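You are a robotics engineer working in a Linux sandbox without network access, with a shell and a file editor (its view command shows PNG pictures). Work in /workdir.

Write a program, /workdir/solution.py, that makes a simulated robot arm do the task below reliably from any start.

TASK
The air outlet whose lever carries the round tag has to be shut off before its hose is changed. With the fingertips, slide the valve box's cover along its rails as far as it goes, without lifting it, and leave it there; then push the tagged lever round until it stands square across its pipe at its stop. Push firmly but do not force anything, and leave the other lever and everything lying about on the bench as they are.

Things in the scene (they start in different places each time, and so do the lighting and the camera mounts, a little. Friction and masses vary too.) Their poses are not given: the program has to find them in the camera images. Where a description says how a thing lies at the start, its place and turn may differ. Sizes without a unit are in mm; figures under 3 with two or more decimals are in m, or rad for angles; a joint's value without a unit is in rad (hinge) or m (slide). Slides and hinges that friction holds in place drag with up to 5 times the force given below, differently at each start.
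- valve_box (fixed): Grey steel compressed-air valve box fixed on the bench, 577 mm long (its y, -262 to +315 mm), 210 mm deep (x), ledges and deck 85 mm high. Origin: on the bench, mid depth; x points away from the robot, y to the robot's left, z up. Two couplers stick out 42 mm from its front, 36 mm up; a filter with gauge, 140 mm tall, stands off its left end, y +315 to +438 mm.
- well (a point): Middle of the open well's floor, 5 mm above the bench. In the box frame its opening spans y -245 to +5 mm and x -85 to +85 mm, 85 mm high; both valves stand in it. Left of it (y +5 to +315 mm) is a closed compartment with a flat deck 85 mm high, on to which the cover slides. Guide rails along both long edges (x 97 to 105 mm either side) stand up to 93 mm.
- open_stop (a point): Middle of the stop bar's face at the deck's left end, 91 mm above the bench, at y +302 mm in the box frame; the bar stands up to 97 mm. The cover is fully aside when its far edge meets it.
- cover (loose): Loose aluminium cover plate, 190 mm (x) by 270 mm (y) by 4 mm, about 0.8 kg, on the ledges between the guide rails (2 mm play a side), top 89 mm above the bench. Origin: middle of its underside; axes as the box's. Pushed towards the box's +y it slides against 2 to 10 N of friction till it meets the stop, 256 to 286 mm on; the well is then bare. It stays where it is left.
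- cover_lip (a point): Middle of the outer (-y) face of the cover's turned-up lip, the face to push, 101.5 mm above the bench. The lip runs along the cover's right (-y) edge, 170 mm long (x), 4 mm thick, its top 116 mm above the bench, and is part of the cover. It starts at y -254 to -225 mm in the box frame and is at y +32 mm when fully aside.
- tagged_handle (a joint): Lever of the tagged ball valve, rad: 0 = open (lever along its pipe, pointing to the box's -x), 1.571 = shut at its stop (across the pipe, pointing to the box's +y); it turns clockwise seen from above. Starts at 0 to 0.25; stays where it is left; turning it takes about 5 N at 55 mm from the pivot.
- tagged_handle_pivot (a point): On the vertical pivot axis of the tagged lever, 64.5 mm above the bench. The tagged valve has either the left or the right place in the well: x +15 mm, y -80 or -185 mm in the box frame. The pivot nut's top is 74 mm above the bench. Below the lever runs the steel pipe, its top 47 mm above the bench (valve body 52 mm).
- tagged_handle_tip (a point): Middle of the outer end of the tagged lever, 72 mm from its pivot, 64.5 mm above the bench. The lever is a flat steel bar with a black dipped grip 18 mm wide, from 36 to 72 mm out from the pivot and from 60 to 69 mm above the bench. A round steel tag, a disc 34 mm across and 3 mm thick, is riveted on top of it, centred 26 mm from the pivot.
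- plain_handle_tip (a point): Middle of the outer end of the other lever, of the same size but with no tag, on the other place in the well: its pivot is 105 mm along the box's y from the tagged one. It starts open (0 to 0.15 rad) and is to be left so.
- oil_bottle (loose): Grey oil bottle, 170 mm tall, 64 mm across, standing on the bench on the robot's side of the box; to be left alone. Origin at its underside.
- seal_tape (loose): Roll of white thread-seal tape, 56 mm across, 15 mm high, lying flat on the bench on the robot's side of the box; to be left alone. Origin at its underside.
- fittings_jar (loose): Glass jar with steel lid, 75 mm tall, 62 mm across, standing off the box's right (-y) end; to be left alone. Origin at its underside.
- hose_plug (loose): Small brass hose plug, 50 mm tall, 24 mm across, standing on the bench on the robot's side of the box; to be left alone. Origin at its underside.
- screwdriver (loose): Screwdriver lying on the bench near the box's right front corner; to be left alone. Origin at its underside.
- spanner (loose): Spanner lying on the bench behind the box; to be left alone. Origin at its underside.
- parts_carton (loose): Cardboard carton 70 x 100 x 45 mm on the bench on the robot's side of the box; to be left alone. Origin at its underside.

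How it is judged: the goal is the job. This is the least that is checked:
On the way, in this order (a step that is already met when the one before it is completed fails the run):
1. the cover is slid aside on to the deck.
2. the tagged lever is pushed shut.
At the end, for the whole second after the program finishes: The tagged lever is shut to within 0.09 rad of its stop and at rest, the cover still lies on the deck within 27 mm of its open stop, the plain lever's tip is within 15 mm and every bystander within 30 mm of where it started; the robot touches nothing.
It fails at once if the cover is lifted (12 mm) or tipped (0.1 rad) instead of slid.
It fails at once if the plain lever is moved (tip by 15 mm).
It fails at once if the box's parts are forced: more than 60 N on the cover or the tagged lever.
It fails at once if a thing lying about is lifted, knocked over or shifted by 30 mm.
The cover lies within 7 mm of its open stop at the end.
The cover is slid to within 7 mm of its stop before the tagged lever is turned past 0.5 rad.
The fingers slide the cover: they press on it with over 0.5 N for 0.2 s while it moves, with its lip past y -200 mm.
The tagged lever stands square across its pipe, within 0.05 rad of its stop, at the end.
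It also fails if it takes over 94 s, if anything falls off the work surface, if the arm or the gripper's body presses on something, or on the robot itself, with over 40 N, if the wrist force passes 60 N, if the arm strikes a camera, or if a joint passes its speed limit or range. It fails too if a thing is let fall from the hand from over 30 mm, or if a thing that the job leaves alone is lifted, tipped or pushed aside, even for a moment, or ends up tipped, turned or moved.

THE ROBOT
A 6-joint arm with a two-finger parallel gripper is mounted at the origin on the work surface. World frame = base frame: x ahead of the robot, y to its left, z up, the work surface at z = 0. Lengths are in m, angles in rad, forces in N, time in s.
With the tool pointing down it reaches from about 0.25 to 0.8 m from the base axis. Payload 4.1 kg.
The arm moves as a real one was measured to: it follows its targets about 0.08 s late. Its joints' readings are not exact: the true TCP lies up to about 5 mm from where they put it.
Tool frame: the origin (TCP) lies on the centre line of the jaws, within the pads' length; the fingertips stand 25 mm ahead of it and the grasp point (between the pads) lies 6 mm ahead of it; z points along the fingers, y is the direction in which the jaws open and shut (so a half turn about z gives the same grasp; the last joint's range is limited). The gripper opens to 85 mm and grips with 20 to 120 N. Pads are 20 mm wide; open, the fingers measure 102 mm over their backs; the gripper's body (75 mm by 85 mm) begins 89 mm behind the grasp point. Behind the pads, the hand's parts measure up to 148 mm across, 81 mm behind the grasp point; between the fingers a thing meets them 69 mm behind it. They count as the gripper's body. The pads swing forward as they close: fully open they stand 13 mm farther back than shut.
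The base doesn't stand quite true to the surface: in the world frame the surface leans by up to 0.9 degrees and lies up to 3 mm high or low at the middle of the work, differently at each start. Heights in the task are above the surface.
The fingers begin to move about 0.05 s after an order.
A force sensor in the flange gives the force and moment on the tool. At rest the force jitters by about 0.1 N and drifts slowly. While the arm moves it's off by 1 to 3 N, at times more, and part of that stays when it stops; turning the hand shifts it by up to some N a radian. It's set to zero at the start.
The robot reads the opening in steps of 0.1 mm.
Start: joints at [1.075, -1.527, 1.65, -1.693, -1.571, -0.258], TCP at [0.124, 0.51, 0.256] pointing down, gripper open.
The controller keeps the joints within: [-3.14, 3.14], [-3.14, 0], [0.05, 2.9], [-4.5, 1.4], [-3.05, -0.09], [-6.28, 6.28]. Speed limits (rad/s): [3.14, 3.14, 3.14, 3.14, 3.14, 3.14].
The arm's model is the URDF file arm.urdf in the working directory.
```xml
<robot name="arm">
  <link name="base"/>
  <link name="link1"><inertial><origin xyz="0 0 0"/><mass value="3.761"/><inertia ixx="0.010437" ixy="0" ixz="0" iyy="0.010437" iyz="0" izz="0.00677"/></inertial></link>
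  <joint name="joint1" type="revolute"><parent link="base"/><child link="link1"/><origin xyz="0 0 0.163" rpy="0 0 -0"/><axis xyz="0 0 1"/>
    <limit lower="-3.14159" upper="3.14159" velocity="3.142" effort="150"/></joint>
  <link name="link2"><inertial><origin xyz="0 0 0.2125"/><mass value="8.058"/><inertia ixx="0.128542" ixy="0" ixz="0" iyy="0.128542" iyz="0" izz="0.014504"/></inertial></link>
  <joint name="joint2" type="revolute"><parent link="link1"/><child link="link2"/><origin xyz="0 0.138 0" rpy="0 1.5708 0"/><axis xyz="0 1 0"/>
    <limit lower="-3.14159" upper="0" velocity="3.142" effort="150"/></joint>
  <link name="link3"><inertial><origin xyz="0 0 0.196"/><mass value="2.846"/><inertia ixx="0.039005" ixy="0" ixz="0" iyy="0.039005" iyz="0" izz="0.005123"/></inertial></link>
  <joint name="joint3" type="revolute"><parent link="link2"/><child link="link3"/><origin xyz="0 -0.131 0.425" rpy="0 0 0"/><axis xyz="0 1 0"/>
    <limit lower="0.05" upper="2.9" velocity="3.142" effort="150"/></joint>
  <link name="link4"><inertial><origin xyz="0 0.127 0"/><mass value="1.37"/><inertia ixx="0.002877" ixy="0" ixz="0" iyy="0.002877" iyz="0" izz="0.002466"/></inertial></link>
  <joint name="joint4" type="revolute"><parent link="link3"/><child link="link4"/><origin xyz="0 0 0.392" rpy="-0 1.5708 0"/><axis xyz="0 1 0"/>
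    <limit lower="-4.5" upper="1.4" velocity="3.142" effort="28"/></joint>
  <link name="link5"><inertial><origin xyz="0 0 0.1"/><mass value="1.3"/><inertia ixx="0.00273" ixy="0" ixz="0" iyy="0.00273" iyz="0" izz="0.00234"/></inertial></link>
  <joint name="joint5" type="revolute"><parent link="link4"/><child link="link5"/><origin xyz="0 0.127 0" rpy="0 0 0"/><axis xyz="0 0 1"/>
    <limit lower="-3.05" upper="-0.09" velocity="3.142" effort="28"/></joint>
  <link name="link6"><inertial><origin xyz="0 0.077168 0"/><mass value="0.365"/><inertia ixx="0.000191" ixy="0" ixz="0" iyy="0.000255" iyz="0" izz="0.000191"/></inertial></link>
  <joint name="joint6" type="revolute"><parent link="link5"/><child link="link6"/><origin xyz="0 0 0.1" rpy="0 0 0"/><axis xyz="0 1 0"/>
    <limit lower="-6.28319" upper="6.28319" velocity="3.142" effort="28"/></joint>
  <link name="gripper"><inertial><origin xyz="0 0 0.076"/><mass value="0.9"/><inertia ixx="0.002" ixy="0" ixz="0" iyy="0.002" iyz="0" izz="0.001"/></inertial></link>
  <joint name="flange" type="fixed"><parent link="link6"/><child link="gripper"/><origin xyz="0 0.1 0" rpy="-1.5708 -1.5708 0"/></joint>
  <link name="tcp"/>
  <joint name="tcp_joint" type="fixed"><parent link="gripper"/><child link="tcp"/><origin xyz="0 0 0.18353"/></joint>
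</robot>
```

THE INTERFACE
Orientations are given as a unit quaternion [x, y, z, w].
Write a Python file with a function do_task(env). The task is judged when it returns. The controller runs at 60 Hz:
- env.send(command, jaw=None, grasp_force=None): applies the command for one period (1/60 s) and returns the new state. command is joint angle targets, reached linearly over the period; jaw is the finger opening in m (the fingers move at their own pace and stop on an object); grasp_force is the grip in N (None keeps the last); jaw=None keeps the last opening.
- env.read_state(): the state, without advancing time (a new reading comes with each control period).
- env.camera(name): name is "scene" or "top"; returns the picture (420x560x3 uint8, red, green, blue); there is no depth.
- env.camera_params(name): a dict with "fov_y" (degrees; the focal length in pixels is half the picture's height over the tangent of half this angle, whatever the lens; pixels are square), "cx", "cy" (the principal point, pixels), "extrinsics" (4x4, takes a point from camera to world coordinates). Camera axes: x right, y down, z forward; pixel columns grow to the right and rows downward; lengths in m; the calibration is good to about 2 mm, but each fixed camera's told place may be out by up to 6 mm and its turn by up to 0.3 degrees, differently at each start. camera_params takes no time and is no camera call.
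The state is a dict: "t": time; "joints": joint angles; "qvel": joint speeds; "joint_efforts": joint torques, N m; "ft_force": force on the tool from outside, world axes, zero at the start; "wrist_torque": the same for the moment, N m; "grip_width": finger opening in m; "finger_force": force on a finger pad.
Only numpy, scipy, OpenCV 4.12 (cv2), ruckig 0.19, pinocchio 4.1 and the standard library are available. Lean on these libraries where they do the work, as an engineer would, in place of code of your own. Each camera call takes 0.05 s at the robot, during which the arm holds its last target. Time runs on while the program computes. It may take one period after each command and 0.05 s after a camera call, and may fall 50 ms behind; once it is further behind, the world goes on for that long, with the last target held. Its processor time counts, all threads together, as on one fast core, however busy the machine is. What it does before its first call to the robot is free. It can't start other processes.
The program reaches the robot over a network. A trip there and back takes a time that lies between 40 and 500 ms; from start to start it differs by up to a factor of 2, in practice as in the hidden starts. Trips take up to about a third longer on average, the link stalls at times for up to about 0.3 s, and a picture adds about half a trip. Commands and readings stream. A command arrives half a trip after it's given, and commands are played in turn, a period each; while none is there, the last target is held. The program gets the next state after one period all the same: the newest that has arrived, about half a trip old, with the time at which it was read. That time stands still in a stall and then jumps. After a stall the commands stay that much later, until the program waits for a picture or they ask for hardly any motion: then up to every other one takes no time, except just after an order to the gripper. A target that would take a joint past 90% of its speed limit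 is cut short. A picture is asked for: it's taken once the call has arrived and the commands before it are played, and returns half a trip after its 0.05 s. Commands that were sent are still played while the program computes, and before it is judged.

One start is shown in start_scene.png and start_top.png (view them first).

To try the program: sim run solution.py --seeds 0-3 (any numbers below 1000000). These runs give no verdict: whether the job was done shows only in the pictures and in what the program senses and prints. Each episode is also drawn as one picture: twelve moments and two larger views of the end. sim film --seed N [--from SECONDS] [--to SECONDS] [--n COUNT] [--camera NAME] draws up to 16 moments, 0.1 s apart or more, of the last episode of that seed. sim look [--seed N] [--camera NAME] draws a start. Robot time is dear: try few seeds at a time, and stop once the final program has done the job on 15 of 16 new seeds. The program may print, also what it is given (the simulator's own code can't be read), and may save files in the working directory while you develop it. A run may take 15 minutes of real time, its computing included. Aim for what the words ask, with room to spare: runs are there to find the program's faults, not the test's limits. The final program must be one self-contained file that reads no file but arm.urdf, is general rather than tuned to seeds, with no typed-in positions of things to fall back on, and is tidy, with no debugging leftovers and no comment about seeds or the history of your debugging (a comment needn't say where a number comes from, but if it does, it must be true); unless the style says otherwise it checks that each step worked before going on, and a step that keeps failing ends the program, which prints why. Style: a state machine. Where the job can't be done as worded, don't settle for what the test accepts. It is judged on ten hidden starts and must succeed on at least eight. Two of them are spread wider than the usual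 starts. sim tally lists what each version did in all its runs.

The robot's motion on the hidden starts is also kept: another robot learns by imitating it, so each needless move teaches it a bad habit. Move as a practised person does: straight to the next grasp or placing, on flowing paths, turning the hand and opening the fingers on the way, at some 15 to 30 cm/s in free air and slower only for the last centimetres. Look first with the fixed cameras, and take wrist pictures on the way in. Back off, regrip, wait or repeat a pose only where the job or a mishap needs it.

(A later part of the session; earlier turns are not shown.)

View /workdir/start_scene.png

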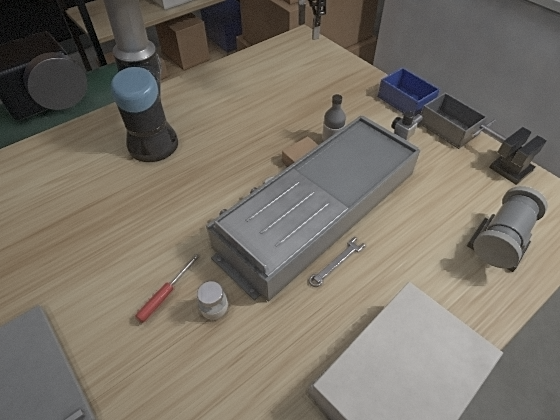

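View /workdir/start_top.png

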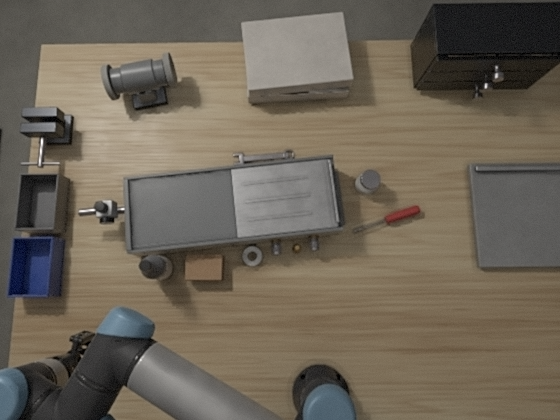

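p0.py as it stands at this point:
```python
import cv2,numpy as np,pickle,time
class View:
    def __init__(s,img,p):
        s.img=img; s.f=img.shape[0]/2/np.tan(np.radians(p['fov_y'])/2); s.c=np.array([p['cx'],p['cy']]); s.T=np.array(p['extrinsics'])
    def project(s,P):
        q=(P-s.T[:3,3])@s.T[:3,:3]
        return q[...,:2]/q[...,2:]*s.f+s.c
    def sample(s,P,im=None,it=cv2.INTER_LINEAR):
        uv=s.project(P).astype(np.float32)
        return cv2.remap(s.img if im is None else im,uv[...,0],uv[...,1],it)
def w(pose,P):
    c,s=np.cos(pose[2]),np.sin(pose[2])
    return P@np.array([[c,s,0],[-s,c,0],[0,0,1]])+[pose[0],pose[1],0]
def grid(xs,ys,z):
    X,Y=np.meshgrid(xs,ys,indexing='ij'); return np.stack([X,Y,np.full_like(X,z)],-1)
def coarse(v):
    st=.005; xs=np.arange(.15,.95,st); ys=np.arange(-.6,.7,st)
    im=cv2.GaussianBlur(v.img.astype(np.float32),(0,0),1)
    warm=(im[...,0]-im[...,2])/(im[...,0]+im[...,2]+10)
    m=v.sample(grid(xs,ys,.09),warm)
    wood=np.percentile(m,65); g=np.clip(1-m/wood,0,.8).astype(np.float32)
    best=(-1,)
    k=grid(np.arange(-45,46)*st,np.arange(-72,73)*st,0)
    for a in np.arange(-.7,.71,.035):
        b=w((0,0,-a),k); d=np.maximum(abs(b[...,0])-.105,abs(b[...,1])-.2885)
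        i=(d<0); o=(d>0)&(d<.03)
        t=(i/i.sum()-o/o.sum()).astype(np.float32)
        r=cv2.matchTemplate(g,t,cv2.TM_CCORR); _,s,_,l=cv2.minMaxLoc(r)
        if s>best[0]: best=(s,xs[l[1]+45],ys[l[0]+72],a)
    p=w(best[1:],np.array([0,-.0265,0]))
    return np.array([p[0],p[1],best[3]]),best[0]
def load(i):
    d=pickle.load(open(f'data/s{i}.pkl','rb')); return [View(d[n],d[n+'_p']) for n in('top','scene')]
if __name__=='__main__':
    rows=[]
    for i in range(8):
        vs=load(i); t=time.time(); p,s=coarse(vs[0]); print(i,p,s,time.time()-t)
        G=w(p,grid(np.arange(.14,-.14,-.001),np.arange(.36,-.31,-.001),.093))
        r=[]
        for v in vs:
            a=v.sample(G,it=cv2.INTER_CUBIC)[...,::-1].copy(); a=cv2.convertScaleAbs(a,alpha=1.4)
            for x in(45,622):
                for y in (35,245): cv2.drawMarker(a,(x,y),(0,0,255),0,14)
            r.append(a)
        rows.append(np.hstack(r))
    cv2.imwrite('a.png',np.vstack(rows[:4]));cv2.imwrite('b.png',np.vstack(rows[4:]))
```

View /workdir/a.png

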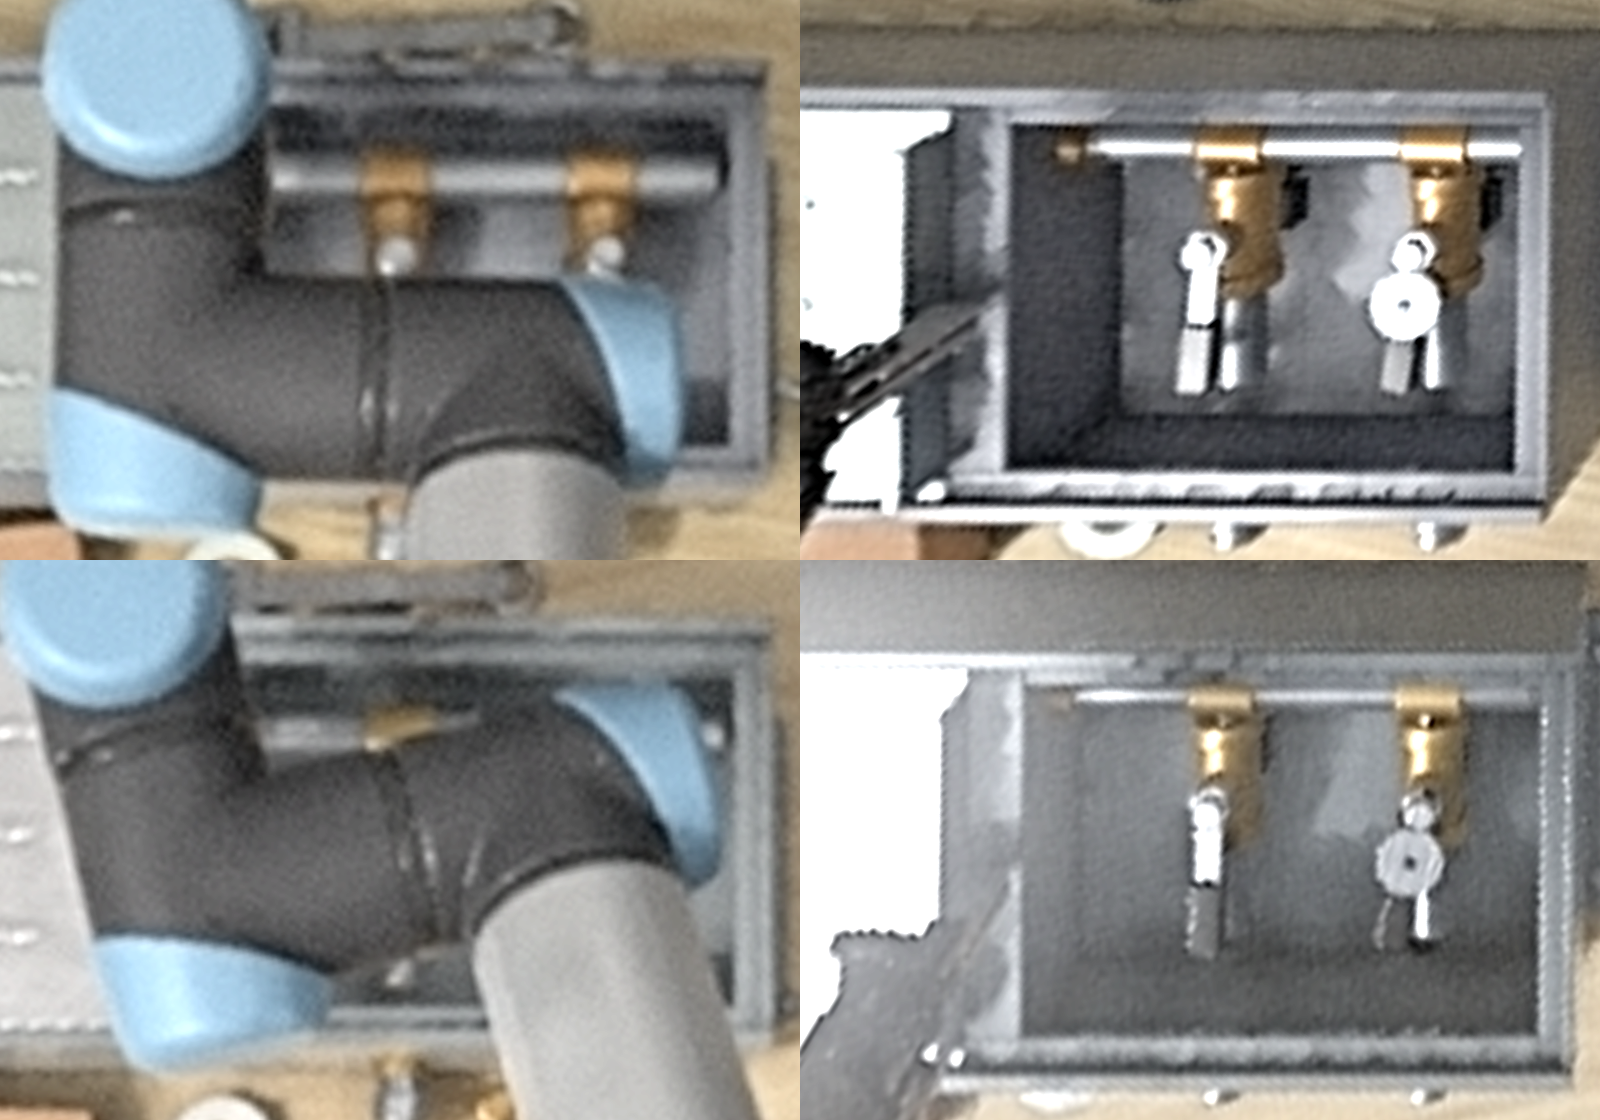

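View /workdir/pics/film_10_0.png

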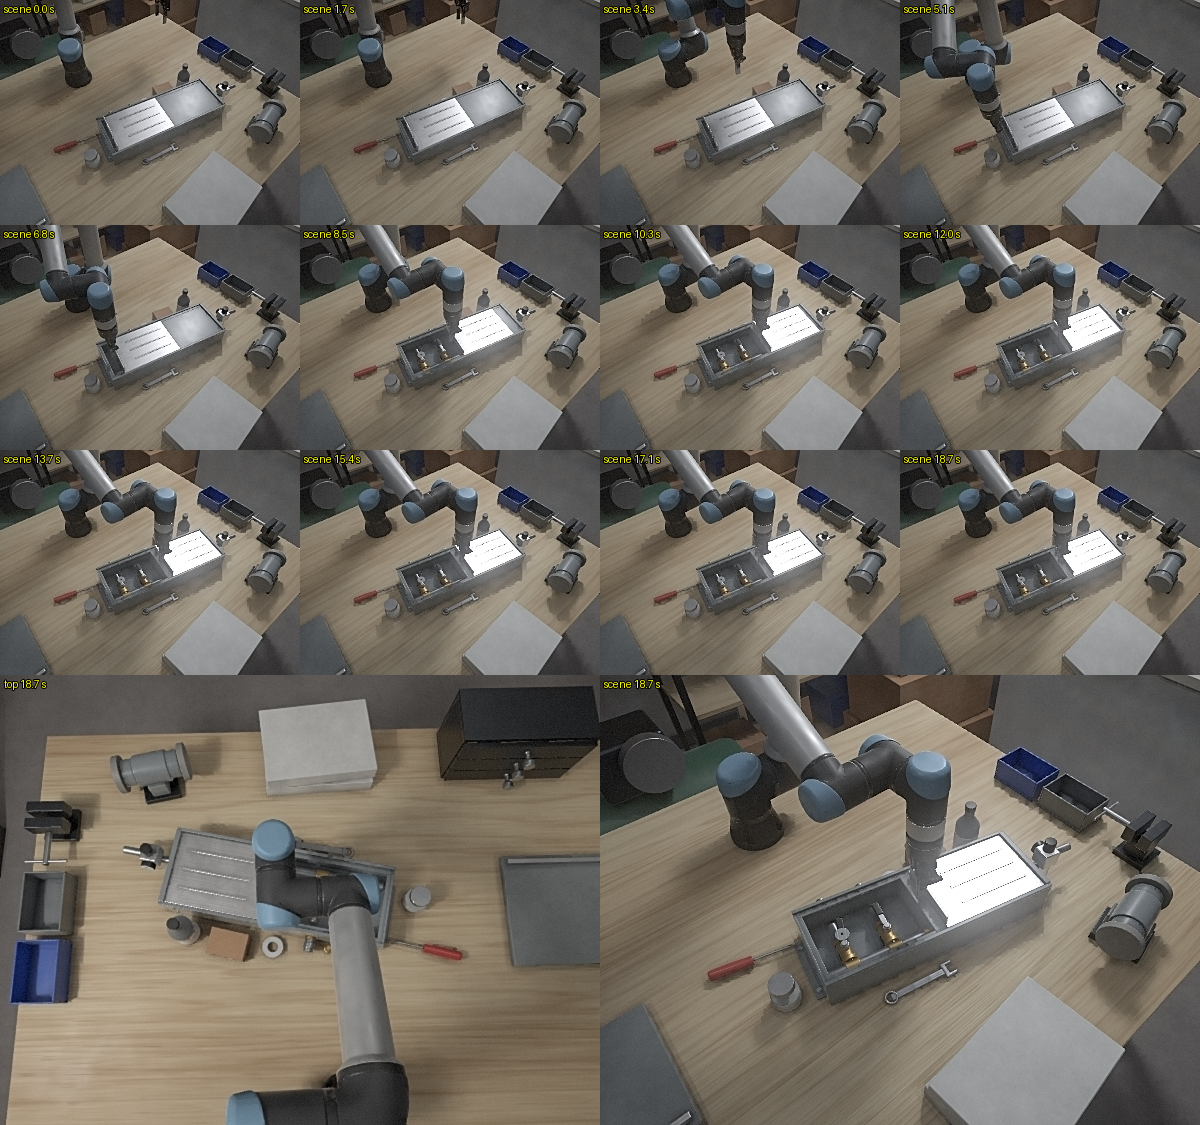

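```bash
cd /workdir; cat > solution.py <<'E'
"""Slide the valve box's cover aside, then push the tagged lever shut, with closed fingertips.

The fixed cameras place the box to about a centimetre; both stops are found by feel. Readings
arrive late, so near a stop the command may lead the last known fingertip position only by as
much as the arm's springiness turns into a moderate force.
"""
from enum import Enum

import cv2
import numpy as np
import pinocchio as pin
import ruckig
from scipy.interpolate import BSpline
from scipy.ndimage import gaussian_filter, gaussian_filter1d

# The box, in its own frame (m, rad).
BOX_HALF_DEPTH, RAIL_INNER_X = 0.105, 0.097
BOX_RIGHT_Y, BOX_LEFT_Y, STOP_Y = -0.262, 0.315, 0.302
DECK_Z, COVER_Z, RAIL_Z, STOP_Z = 0.085, 0.089, 0.093, 0.097
COVER_LENGTH = 0.270
LIP_START_RANGE, LIP_OPEN_Y = (-0.254, -0.225), 0.032
PIVOTS = {"left": np.array([0.015, -0.080]), "right": np.array([0.015, -0.185])}
LEVER_HALF_WIDTH, LEVER_LENGTH, LEVER_Z = 0.009, 0.072, 0.069
TAG_RADIUS, TAG_OFFSET, TAG_Z = 0.017, 0.026, 0.072
SHUT = np.pi / 2

# The robot.
DT = 1 / 60
TIP_AHEAD = 0.025                       # from the TCP to the closed fingertips
TIP_HALF = np.array([0.0085, 0.0105])   # their half size along the box's x and y, as held here
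MOMENT_ARM = 0.30                       # wrist moment per newton across the fingertips
STIFFNESS = 8000.0                      # N/m of command pushed past a blocked fingertip
GRIP_FORCE = 60.0

# The motion.
FREE_SPEED, HOP_SPEED, BEND_SPEED = 0.30, 0.20, 0.10
TOUCH_SPEED, SLIDE_SPEED, TURN_SPEED, CREEP_SPEED = 0.05, 0.15, 0.06, 0.008
ACCELERATION, JERK = 0.6, 5.0
TRAVEL_Z = 0.25                         # fingertip heights: over everything on the bench,
HOP_Z = 0.115                           # over the levers,
CLEAR_Z = 0.15                          # over the box,
LIP_PUSH_Z = 0.102                      # behind the lip,
LEVER_PUSH_Z = 0.057                    # beside the lever and above the pipe
PUSH_RADIUS = 0.057                     # from the pivot to the fingertips
SIGHT_ERROR = 0.012                     # how far from where it is seen the hand may find a thing
FEEL_ERROR = 0.004                      # the same, once the thing has been touched

# Forces (N).
TOUCH_FORCE = 0.7
STOP_FORCE = 9.0                        # this much above the drag means that the stop is reached
PRESS_FORCE = 20.0                      # the most that is added to the drag at a stop
FORCE_LIMIT = 42.0

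MAX_TRIES = 3


class StepFailed(Exception):
    """A step did not have the effect it should have had."""


# ---------------------------------------------------------------------------- geometry

def turned(points, angle):
    c, s = np.cos(angle), np.sin(angle)
    return np.asarray(points, float) @ np.array([[c, s, 0], [-s, c, 0], [0, 0, 1]])


def grid(xs, ys, z):
    x, y = np.meshgrid(xs, ys, indexing="ij")
    return np.stack([x, y, np.full_like(x, z)], axis=-1)


def lever_axes(angle):
    """Unit vectors along a lever and across it (the way it shuts), in the box's x-y plane."""
    c, s = np.cos(angle), np.sin(angle)
    return np.stack([-c, s], axis=-1), np.stack([s, c], axis=-1)


class Frame:
    """A pose on the bench."""

    def __init__(self, origin, yaw):
        self.origin, self.yaw = np.asarray(origin, float), float(yaw)

    def to_world(self, points):
        return turned(points, self.yaw) + self.origin

    def from_world(self, points):
        return turned(points - self.origin, -self.yaw)

    def moved(self, dx=0.0, dy=0.0, dyaw=0.0):
        return Frame(self.to_world([dx, dy, 0.0]), self.yaw + dyaw)


def curve(*controls):
    """Points on a smooth curve from the first control point to the last."""
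    degree = min(3, len(controls) - 1)
    knots = np.r_[[0] * degree, np.linspace(0, 1, len(controls) - degree + 1), [1] * degree]
    return BSpline(knots, np.array(controls, float), degree)(np.linspace(0, 1, 500))


class Path:
    """Pieces of fingertip path, given in a frame, joined and measured by arc length."""

    def __init__(self, frame, *pieces):
        self.points = frame.to_world(np.vstack([pieces[0]] + [p[1:] for p in pieces[1:]]))
        self.arc = np.r_[0, np.cumsum(np.linalg.norm(np.diff(self.points, axis=0), axis=1))]
        self.ends = self.arc[np.cumsum([len(p) - 1 for p in pieces])]

    def at(self, s):
        return np.array([np.interp(s, self.arc, column) for column in self.points.T])

    def tangent(self, s):
        step = self.at(s + 0.0005) - self.at(s - 0.0005)
        return step / np.linalg.norm(step)

    def locate(self, point):
        """Arc length of the place on the path that is nearest to a point."""
        i = np.argmin(np.sum((self.points - point) ** 2, axis=1))
        return self.arc[i] + (point - self.points[i]) @ self.tangent(self.arc[i])


# ---------------------------------------------------------------------------- vision

class View:
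    """One picture, as log brightness and as warmth: the wood is warm, the box is grey."""

    def __init__(self, env, name):
        rgb = env.camera(name).astype(np.float32) + 8
        params = env.camera_params(name)
        self.layers = np.dstack([np.log(rgb.mean(axis=2)), np.log(rgb[..., 0] / rgb[..., 2])])
        self.focal = rgb.shape[0] / 2 / np.tan(np.radians(params["fov_y"]) / 2)
        self.centre = np.array([params["cx"], params["cy"]])
        pose = np.asarray(params["extrinsics"])
        self.rotation, self.position = pose[:3, :3], pose[:3, 3]

    def sample(self, points):
        """Both layers at a grid of world points."""
        rays = (points - self.position) @ self.rotation
        pixels = (rays[..., :2] / rays[..., 2:] * self.focal + self.centre).astype(np.float32)
        return cv2.remap(self.layers, pixels, None, cv2.INTER_CUBIC, borderMode=cv2.BORDER_REPLICATE)


def spot_box(view):
    """Rough pose of the best box-sized grey patch with wood round it, and how well it matches."""
    step, rim = 0.005, 0.03
    bench = grid(np.arange(0.05, 1.05, step), np.arange(-0.65, 0.85, step), COVER_Z)
    warmth = gaussian_filter(view.sample(bench)[..., 1], 0.7)
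    grey = np.clip(1 - warmth / np.percentile(warmth, 70), 0, 0.8).astype(np.float32)
    rows, columns = 60, 70
    patch = grid(np.arange(-rows, rows + 1) * step, np.arange(-columns, columns + 1) * step, 0.0)
    half_size = [BOX_HALF_DEPTH, (BOX_LEFT_Y - BOX_RIGHT_Y) / 2]
    best_score, best = -np.inf, None
    for yaw in np.arange(-0.77, 0.78, 0.035):
        distance = (np.abs(turned(patch, -yaw)[..., :2]) - half_size).max(axis=-1)
        inside, around = distance < 0, (distance >= 0) & (distance < rim)
        template = (inside / inside.sum() - around / around.sum()).astype(np.float32)
        _, score, _, (j, i) = cv2.minMaxLoc(cv2.matchTemplate(grey, template, cv2.TM_CCORR))
        if score > best_score:
            best_score, best = score, Frame(bench[i + rows, j + columns] * [1, 1, 0], yaw)
    return best.moved(dy=-(BOX_LEFT_Y + BOX_RIGHT_Y) / 2), best_score


EDGE_STEP = 0.001
EDGE_OFFSETS = np.arange(-45, 46) * EDGE_STEP


def edge_strength(view, box, axis, place, z, span, wood_side=0):
    """How strongly an edge shows at each offset from its expected place, stretch by stretch.

    The edge lies at `place` on the box's `axis` (0 or 1) and covers `span` of the other axis.
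    `wood_side` (+1 or -1) tells on which side the bench shows behind it, if on any.
    Returns the strengths (offsets x stretches) and the middles of the stretches.
    """
    stretches, samples = round((span[1] - span[0]) / 0.04), 12
    along, across = np.linspace(*span, stretches * samples), place + EDGE_OFFSETS
    points = grid(across, along, z) if axis == 0 else grid(along, across, z).swapaxes(0, 1)
    profile = view.sample(box.to_world(points)).reshape(len(across), stretches, samples, 2).mean(axis=2)
    slope = gaussian_filter1d(profile, 1.2, axis=0, order=1)
    strength = np.tanh(np.abs(slope[..., 0]) / 0.06)
    if wood_side:
        strength = 0.5 * strength + 2 * np.tanh(np.maximum(wood_side * slope[..., 1], 0) / 0.05)
    return strength, along.reshape(stretches, samples).mean(axis=1)


def fit_box(view, box):
    """Refine the box's pose on its rails and ends as one camera sees them."""
    reach = 0.03
    rail, deck, end = (-0.25, 0.295), (0.06, 0.295), (-0.095, 0.095)
    shifts, turns = np.meshgrid(np.arange(-reach, reach, 0.0005), np.arange(-0.05, 0.05, 0.002))
    shifts, turns = shifts.ravel(), turns.ravel()
    for _ in range(2):
        camera = box.from_world(view.position)
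        far = -np.sign(camera[0])
        edges = [edge_strength(view, box, 0, far * BOX_HALF_DEPTH, RAIL_Z, rail, far),
                 edge_strength(view, box, 0, far * RAIL_INNER_X, RAIL_Z, rail),
                 edge_strength(view, box, 0, far * RAIL_INNER_X, DECK_Z, deck),
                 edge_strength(view, box, 0, -far * RAIL_INNER_X, RAIL_Z, rail),
                 edge_strength(view, box, 0, -far * BOX_HALF_DEPTH, RAIL_Z, rail)]
        strength, y = (np.hstack(part) for part in zip(*edges))
        rows = np.rint((shifts[:, None] - turns[:, None] * y - EDGE_OFFSETS[0]) / EDGE_STEP).astype(int)
        best = np.argmax(strength[rows.clip(0, len(strength) - 1), np.arange(len(y))].sum(axis=1))
        box = box.moved(dx=shifts[best], dyaw=turns[best])

        edges = [edge_strength(view, box, 1, BOX_LEFT_Y, STOP_Z, end, 1),
                 edge_strength(view, box, 1, STOP_Y, STOP_Z, end),
                 edge_strength(view, box, 1, STOP_Y, DECK_Z, end),
                 edge_strength(view, box, 1, BOX_RIGHT_Y, COVER_Z, end, -int(camera[1] > BOX_RIGHT_Y))]
        strength = sum(s.sum(axis=1) for s, _ in edges) * (np.abs(EDGE_OFFSETS) < reach)
        box = box.moved(dy=EDGE_OFFSETS[np.argmax(strength)])
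    return box


def find_lip(views, boxes):
    """The y of the closed cover's lip in the box, from the cover's edge on the deck."""
    middle, slack = np.mean(LIP_START_RANGE), np.ptp(LIP_START_RANGE) / 2 + 0.01
    strength = sum(edge_strength(view, box, 1, middle + COVER_LENGTH, COVER_Z, (-0.08, 0.08))[0].sum(axis=1)
                   for view, box in zip(views, boxes))
    strength = gaussian_filter1d(strength, 1.0) * (np.abs(EDGE_OFFSETS) < slack)
    return middle + EDGE_OFFSETS[np.argmax(strength)]


def find_tag(view, box, pivot, angles):
    """Fit a tagged lever's outline at a pivot: how well the tag shows (at most 1), and the angle."""
    step, size = 0.001, 85
    offsets = np.arange(-size, size + 1) * step

    def edge_directions(z):
        """Edges as complex numbers of doubled angle, so that light or dark makes no difference."""
        picture = view.sample(box.to_world(grid(pivot[0] + offsets, pivot[1] + offsets, z)))[..., 0]
        slope = gaussian_filter(picture, 1.2, order=(1, 0)) + 1j * gaussian_filter(picture, 1.2, order=(0, 1))
        return np.tanh(np.abs(slope) / 0.04) * np.exp(2j * np.angle(slope))

    along = -np.exp(-1j * angles)[:, None, None]
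    shifts = (np.arange(-4, 5)[:, None] + 1j * np.arange(-4, 5)).reshape(1, -1, 1) * step

    def match(z, points, normals):
        """Mean agreement (angles x shifts) with an outline given along + 1j * across the lever."""
        place = (points * along + shifts) / step
        edges = edge_directions(z)[np.rint(place.real).astype(int) + size, np.rint(place.imag).astype(int) + size]
        return (edges * np.conj(normals * along) ** 2).real.mean(axis=-1)

    ring = np.exp(1j * np.linspace(0, 2 * np.pi, 40, endpoint=False))
    side = np.linspace(TAG_OFFSET + TAG_RADIUS + 0.002, LEVER_LENGTH - 0.002, 10)
    tag = match(TAG_Z, TAG_OFFSET + TAG_RADIUS * ring, ring)
    grip = match(LEVER_Z, np.r_[side + 1j * LEVER_HALF_WIDTH, side - 1j * LEVER_HALF_WIDTH], 1j)
    total = tag + 0.4 * grip - 0.1 * (np.abs(shifts[..., 0]) / 0.004) ** 2
    best = np.unravel_index(np.argmax(total), total.shape)
    return tag[best], angles[best[0]]


# ---------------------------------------------------------------------------- the arm

class Arm:
    """Moves the closed fingertips, pointing down, along paths, and feels what they push."""

    def __init__(self, env):
        self.env = env
        self.model = pin.buildModelFromUrdf("arm.urdf")
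        self.data = self.model.createData()
        self.tcp = self.model.getFrameId("tcp")
        state = env.read_state()
        self.joints = np.array(state["joints"], float)
        self.take_reading(state)
        self.target = self.tip
        jaw_axis = self.tool_pose(self.joints).rotation[:, 1]
        self.yaw = np.arctan2(jaw_axis[1], jaw_axis[0])

    def tool_pose(self, joints):
        pin.framesForwardKinematics(self.model, self.data, np.asarray(joints, float))
        return self.data.oMf[self.tcp].copy()

    def take_reading(self, state):
        """Keep the fingertips' place and the level force that they exert.

        The force is taken from the wrist moment, which motion disturbs less than the force reading.
        """
        self.tip = self.tool_pose(state["joints"]).act(np.array([0, 0, TIP_AHEAD]))
        self.force = np.cross([0, 0, -1.0], state["wrist_torque"]) / MOMENT_ARM
        self.load = np.linalg.norm(state["ft_force"])

    def begin(self, path, yaw=None):
        """Take up a path; the jaws' axis turns to `yaw`, or its opposite, on the first piece."""
        self.path, self.s, self.speed, self.acceleration = path, 0.0, 0.0, 0.0
        self.first_yaw = self.yaw
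        self.turn = 0.0 if yaw is None else (yaw - self.yaw + np.pi / 2) % np.pi - np.pi / 2
        self.felt = []

    def advance(self, s):
        """Command a place on the path for one period; note where the hand is and how it pushes."""
        share = min(1.0, s / (0.85 * self.path.ends[0]))
        self.s, self.target = s, self.path.at(s)
        self.yaw = self.first_yaw + self.turn * share ** 2 * (3 - 2 * share)
        c, n = np.cos(self.yaw), np.sin(self.yaw)
        rotation = np.array([[-n, c, 0], [c, n, 0], [0, 0, -1.0]])
        for _ in range(2):
            pose = self.tool_pose(self.joints)
            error = np.r_[self.target + [0, 0, TIP_AHEAD] - pose.translation, pin.log3(rotation @ pose.rotation.T)]
            jacobian = pin.computeFrameJacobian(self.model, self.data, self.joints, self.tcp, pin.LOCAL_WORLD_ALIGNED)
            self.joints = self.joints + np.linalg.solve(jacobian, error)
        self.take_reading(self.env.send(self.joints, jaw=0.0, grasp_force=GRIP_FORCE))
        reached = self.path.locate(self.tip)
        self.felt.append((reached, self.force @ self.path.tangent(reached)))

    def run(self, to, speed, end_speed=0.0, guarded=True):
        """Go on to arc length `to`, arriving at `end_speed`."""
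        goal = ruckig.InputParameter(1)
        goal.current_position, goal.target_position = [self.s], [to]
        goal.current_velocity, goal.target_velocity = [self.speed], [end_speed]
        goal.current_acceleration = [self.acceleration]
        goal.max_velocity, goal.max_acceleration, goal.max_jerk = [speed], [ACCELERATION], [JERK]
        timing = ruckig.Trajectory(1)
        ruckig.Ruckig(1).calculate(goal, timing)
        for t in np.arange(DT, timing.duration + DT, DT):
            (s,), (self.speed,), (self.acceleration,) = timing.at_time(t)
            self.advance(s)
            if guarded and self.load > FORCE_LIMIT:
                raise StepFailed(f"the hand met {self.load:.0f} N on its way")

    def move(self, frame, *controls, speed):
        """A free move from the present target through control points given in a frame."""
        path = Path(frame, curve(frame.from_world(self.target), *controls))
        self.begin(path)
        self.run(path.ends[-1], speed, guarded=False)

    def drag(self):
        """The force that the last centimetres of pushing took."""
        reached, force = np.array(self.felt).T
        return max(0.0, np.median(force[reached > reached[-1] - 0.02]))

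    def creep_to_stop(self):
        """Push on slowly until something firm is felt; False if the path ends first."""
        start, drag = self.s, self.drag()
        most = min(drag + PRESS_FORCE, FORCE_LIMIT - 2)
        firm = min(drag + STOP_FORCE, (drag + most) / 2)
        for _ in range(round(12.0 / DT)):
            reached, force = self.felt[-1]
            if force > firm and reached > start - SIGHT_ERROR:
                return True
            if self.s >= self.path.ends[-1]:
                break
            room = max(reached, start - drag / STIFFNESS) + most / STIFFNESS - self.s
            self.advance(self.s + DT * np.clip(room / 0.06, 0.0, CREEP_SPEED))
        return False

    def first_touch(self, after):
        """Arc length at which the fingertips, free until `after`, began to push; None if they didn't."""
        reached, force = np.array(self.felt).T
        free = np.median(force[reached <= after][-15:])
        pushing = (force - free > TOUCH_FORCE) & (reached > after)
        lasting = np.flatnonzero(np.convolve(pushing, np.ones(4), "valid") == 4)
        return reached[lasting[0] - 1] if len(lasting) else None


# ---------------------------------------------------------------------------- the job

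class State(Enum):
    FIND_BOX = "finding the box"
    SLIDE_COVER = "sliding the cover"
    FIND_TAG = "finding the tagged lever"
    SHUT_LEVER = "shutting the lever"
    DONE = "done"
    FAILED = "failed"


class Job:
    """Each state's handler checks its own result and returns the next state, or raises StepFailed."""

    def __init__(self, env):
        self.env, self.arm = env, Arm(env)
        self.box = None             # as the hand finds it
        self.seen_box = None        # as the scene camera sees it
        self.lip_y = self.pivot = self.lever_angle = None
        self.height_trim = 0.0

    def run(self):
        handlers = {State.FIND_BOX: self.find_box, State.SLIDE_COVER: self.slide_cover,
                    State.FIND_TAG: self.find_tagged_lever, State.SHUT_LEVER: self.shut_lever}
        failures = dict.fromkeys(handlers, 0)
        state = State.FIND_BOX
        while state in handlers:
            try:
                state = handlers[state]()
            except StepFailed as reason:
                failures[state] += 1
                print(f"Try {failures[state]} at {state.value} failed: {reason}.")
                if state in (State.SLIDE_COVER, State.SHUT_LEVER):
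                    self.withdraw()
                if failures[state] == MAX_TRIES:
                    print(f"Giving up: {state.value} keeps failing.")
                    state = State.FAILED
        if state is State.DONE:
            print("The cover is aside and the tagged lever is shut.")

    def here(self):
        return self.box.from_world(self.arm.target)

    def withdraw(self):
        """Ease off whatever is being pushed and rise clear of the box."""
        arm = self.arm
        if self.here()[2] < CLEAR_Z - 0.001:
            x, y, z = self.box.from_world(arm.path.at(max(0.0, min(arm.s, arm.felt[-1][0]) - 0.008)))
            arm.move(self.box, [x, y, z], [x, y, z + 0.01], [x, y, CLEAR_Z], speed=HOP_SPEED)

    def find_box(self):
        views = [View(self.env, "top"), View(self.env, "scene")]
        rough, score = spot_box(views[0])
        if score < 0.3:
            raise StepFailed("nothing on the bench looks like the box")
        top, scene = (fit_box(view, rough) for view in views)
        if np.linalg.norm(top.origin - scene.origin) > 0.03 or abs(top.yaw - scene.yaw) > 0.04:
            raise StepFailed("the cameras disagree about where the box is")
        self.box = Frame((top.origin + scene.origin) / 2, 0.7 * top.yaw + 0.3 * scene.yaw)
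        self.seen_box = scene
        self.lip_y = find_lip(views, [top, scene])
        return State.SLIDE_COVER

    def slide_cover(self):
        """Swing down behind the lip and push it along the rails to the stop, in one stroke."""
        arm, here = self.arm, self.here()
        z = LIP_PUSH_Z + self.height_trim
        first_y = self.lip_y - TIP_HALF[1] - SIGHT_ERROR
        behind_y = first_y - 0.016
        last_y = LIP_OPEN_Y - TIP_HALF[1] + 2 * SIGHT_ERROR
        over = [[0, behind_y + 0.15, TRAVEL_Z]] if here[1] > behind_y + 0.2 else []
        swing = curve(here, *over, [0, behind_y, 0.18], [0, behind_y, z + 0.025], [0, behind_y, z], [0, first_y, z])
        path = Path(self.box, swing, curve([0, first_y, z], [0, last_y, z]))
        lined_up = path.ends[0]
        seen_touch, travel = lined_up + SIGHT_ERROR, LIP_OPEN_Y - self.lip_y

        arm.begin(path, self.box.yaw)
        arm.run(lined_up - 0.035, FREE_SPEED, BEND_SPEED)
        arm.run(lined_up, BEND_SPEED, TOUCH_SPEED)
        arm.run(seen_touch + SIGHT_ERROR, TOUCH_SPEED, TOUCH_SPEED)
        arm.run(seen_touch + 0.75 * travel, SLIDE_SPEED, SLIDE_SPEED)
        touch = arm.first_touch(lined_up - FEEL_ERROR)
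        if touch is None:
            arm.run(arm.s + 0.03, SLIDE_SPEED)
            self.height_trim -= 0.005
            raise StepFailed("the fingertips passed over the lip")
        stop = min(touch, seen_touch + SIGHT_ERROR) + travel
        arm.run(stop - FEEL_ERROR, SLIDE_SPEED, CREEP_SPEED)
        if not arm.creep_to_stop():
            raise StepFailed("the cover's stop was not felt")
        if arm.felt[-1][0] < stop - 2 * FEEL_ERROR:
            self.lip_y = self.box.from_world(arm.tip)[1] + TIP_HALF[1]
            raise StepFailed("the cover stuck short of its stop")

        self.box = self.box.moved(dy=self.box.from_world(arm.tip)[1] + TIP_HALF[1] - LIP_OPEN_Y)
        arm.move(self.box, self.here() + [-0.003, -0.02, 0.003], speed=HOP_SPEED)
        return State.FIND_TAG

    def find_tagged_lever(self):
        view = View(self.env, "scene")
        angles = np.arange(-0.04, 0.32, 0.02)
        fits = {name: find_tag(view, self.seen_box, pivot, angles) for name, pivot in PIVOTS.items()}
        plain, tagged = sorted(fits, key=fits.get)
        if fits[tagged][0] < 0.3 or fits[tagged][0] - fits[plain][0] < 0.15:
            raise StepFailed("neither lever clearly carries the tag")
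        self.pivot, self.lever_angle = PIVOTS[tagged], fits[tagged][1]
        print(f"The tag is on the {tagged} lever.")
        return State.SHUT_LEVER

    def beside_lever(self, angles):
        """Where the fingertips just touch the lever, for each of its angles."""
        along, across = lever_axes(angles)
        gap = LEVER_HALF_WIDTH + np.abs(across) @ TIP_HALF
        place = self.pivot + PUSH_RADIUS * along - gap[:, None] * across
        return np.c_[place, np.full(len(angles), LEVER_PUSH_Z + self.height_trim)]

    def shut_lever(self):
        """Dip in beside the lever, sweep it round to its stop, and rise out of the well."""
        arm, here = self.arm, self.here()
        sweep = self.beside_lever(np.linspace(max(self.lever_angle - 0.1, 0.0), SHUT - 0.15, 300))
        sweep = np.vstack([sweep, curve(sweep[-1], *self.beside_lever(np.array([SHUT - 0.05, SHUT])))[1:]])
        beyond = curve(sweep[-1], sweep[-1] + [1.5 * SIGHT_ERROR, 0, 0])
        heading = (sweep[1] - sweep[0]) / np.linalg.norm(sweep[1] - sweep[0])
        x, y, z = sweep[0] - 0.01 * heading
        dip = curve(here, [x, y, HOP_Z + 0.01], [x, y, HOP_Z - 0.02], [x, y, z + 0.012], [x, y, z], sweep[0])
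        path = Path(self.box, dip, sweep, beyond)
        lined_up, stop, _ = path.ends

        arm.begin(path)
        arm.run(lined_up - 0.025, HOP_SPEED, BEND_SPEED * 0.8)
        arm.run(lined_up, BEND_SPEED, TOUCH_SPEED)
        arm.run(stop - SIGHT_ERROR, TURN_SPEED, CREEP_SPEED)
        stopped = arm.creep_to_stop()
        self.withdraw()

        score, angle = find_tag(View(self.env, "scene"), self.seen_box, self.pivot, np.arange(0, SHUT + 0.15, 0.02))
        print(f"The lever is seen at {angle:.2f} rad.", score)
        if stopped and angle > SHUT - 0.15:
            return State.DONE
        self.lever_angle = min(angle, SHUT - 0.4)
        if not stopped:
            self.height_trim -= 0.004
        raise StepFailed(f"the lever stands at {angle:.2f} rad and its stop was {'' if stopped else 'not '}felt")


def do_task(env):
    Job(env).run()
E
cat > off.py <<'E'
import pickle,glob,numpy as np,time,solution as S
class E:
    def __init__(s,**k): s.k=k
    def camera(s,n): return s.k[n][0]
    def camera_params(s,n): return s.k[n][1]
def look(top,scene):
    e=E(top=top,scene=scene); t=time.time(); vs=[S.View(e,'top'),S.View(e,'scene')]
    r,sc=S.spot_box(vs[0]); bs=[S.fit_box(v,r) for v in vs]; lip=S.find_lip(vs,bs)
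    print('box',round(sc,2),bs[0].origin[:2].round(3),round(bs[0].yaw,3),'diff',((bs[1].origin-bs[0].origin)[:2]*1e3).round(1),round(bs[1].yaw-bs[0].yaw,3),'lip',round(lip*1e3,1),[round(S.find_lip([v],[b])*1e3,1) for v,b in zip(vs,bs)],round(time.time()-t,2))
    return bs
if __name__=='__main__':
  for i in range(8):
    d=pickle.load(open(f'data/s{i}.pkl','rb')); look((d['top'],d['top_p']),(d['scene'],d['scene_p']))
  for f in glob.glob('data/e1*'):
    D=pickle.load(open(f,'rb')); bs=look(D['top0'],D['scene0']); v=S.View(E(scene=D['scene1']),'scene')
    t=time.time();print([S.find_tag(v,bs[1],p,np.arange(-.04,.32,.02)) for p in S.PIVOTS.values()],time.time()-t)
E
python off.py
```

```text
box 0.54 [0.543 0.137] -0.216 diff [-14.7   8.2] 0.008 lip -235.5 [np.float64(-233.5), np.float64(-236.5)] 0.8
box 0.6 [0.487 0.213] 0.2 diff [ 6.9 -8.8] 0.0 lip -245.5 [np.float64(-244.5), np.float64(-247.5)] 0.58
box 0.57 [0.552 0.099] -0.185 diff [-7.5  3.4] 0.014 lip -242.5 [np.float64(-242.5), np.float64(-242.5)] 0.71
box 0.58 [0.52  0.082] 0.041 diff [2.  1.1] -0.006 lip -232.5 [np.float64(-232.5), np.float64(-234.5)] 0.54
box 0.54 [0.55  0.108] -0.189 diff [-7.4  1.3] 0.0 lip -224.5 [np.float64(-224.5), np.float64(-225.5)] 0.57
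box 0.57 [0.585 0.12 ] -0.099 diff [1.1 0.9] 0.014 lip -231.5 [np.float64(-229.5), np.float64(-232.5)] 0.63
box 0.55 [0.524 0.099] -0.054 diff [0.2 3. ] 0.002 lip -232.5 [np.float64(-232.5), np.float64(-232.5)] 0.55
box 0.51 [0.499 0.278] -0.123 diff [-5.5 13.7] 0.008 lip -240.5 [np.float64(-240.5), np.float64(-246.5)] 0.55
box 0.54 [0.543 0.137] -0.216 diff [-14.7   8.2] 0.008 lip -235.5 [np.float64(-233.5), np.float64(-236.5)] 0.56
[(np.float64(0.057031219872377914), np.float64(0.019999999999999997)), (np.float64(0.7556955789788657), np.float64(0.04))] 0.06128883361816406
box 0.6 [0.487 0.213] 0.2 diff [ 6.9 -8.8] 0.0 lip -245.5 [np.float64(-244.5), np.float64(-247.5)] 0.62
[(np.float64(0.06858551967809912), np.float64(0.04)), (np.float64(0.8251784092421982), np.float64(0.019999999999999997))] 0.06362271308898926
```

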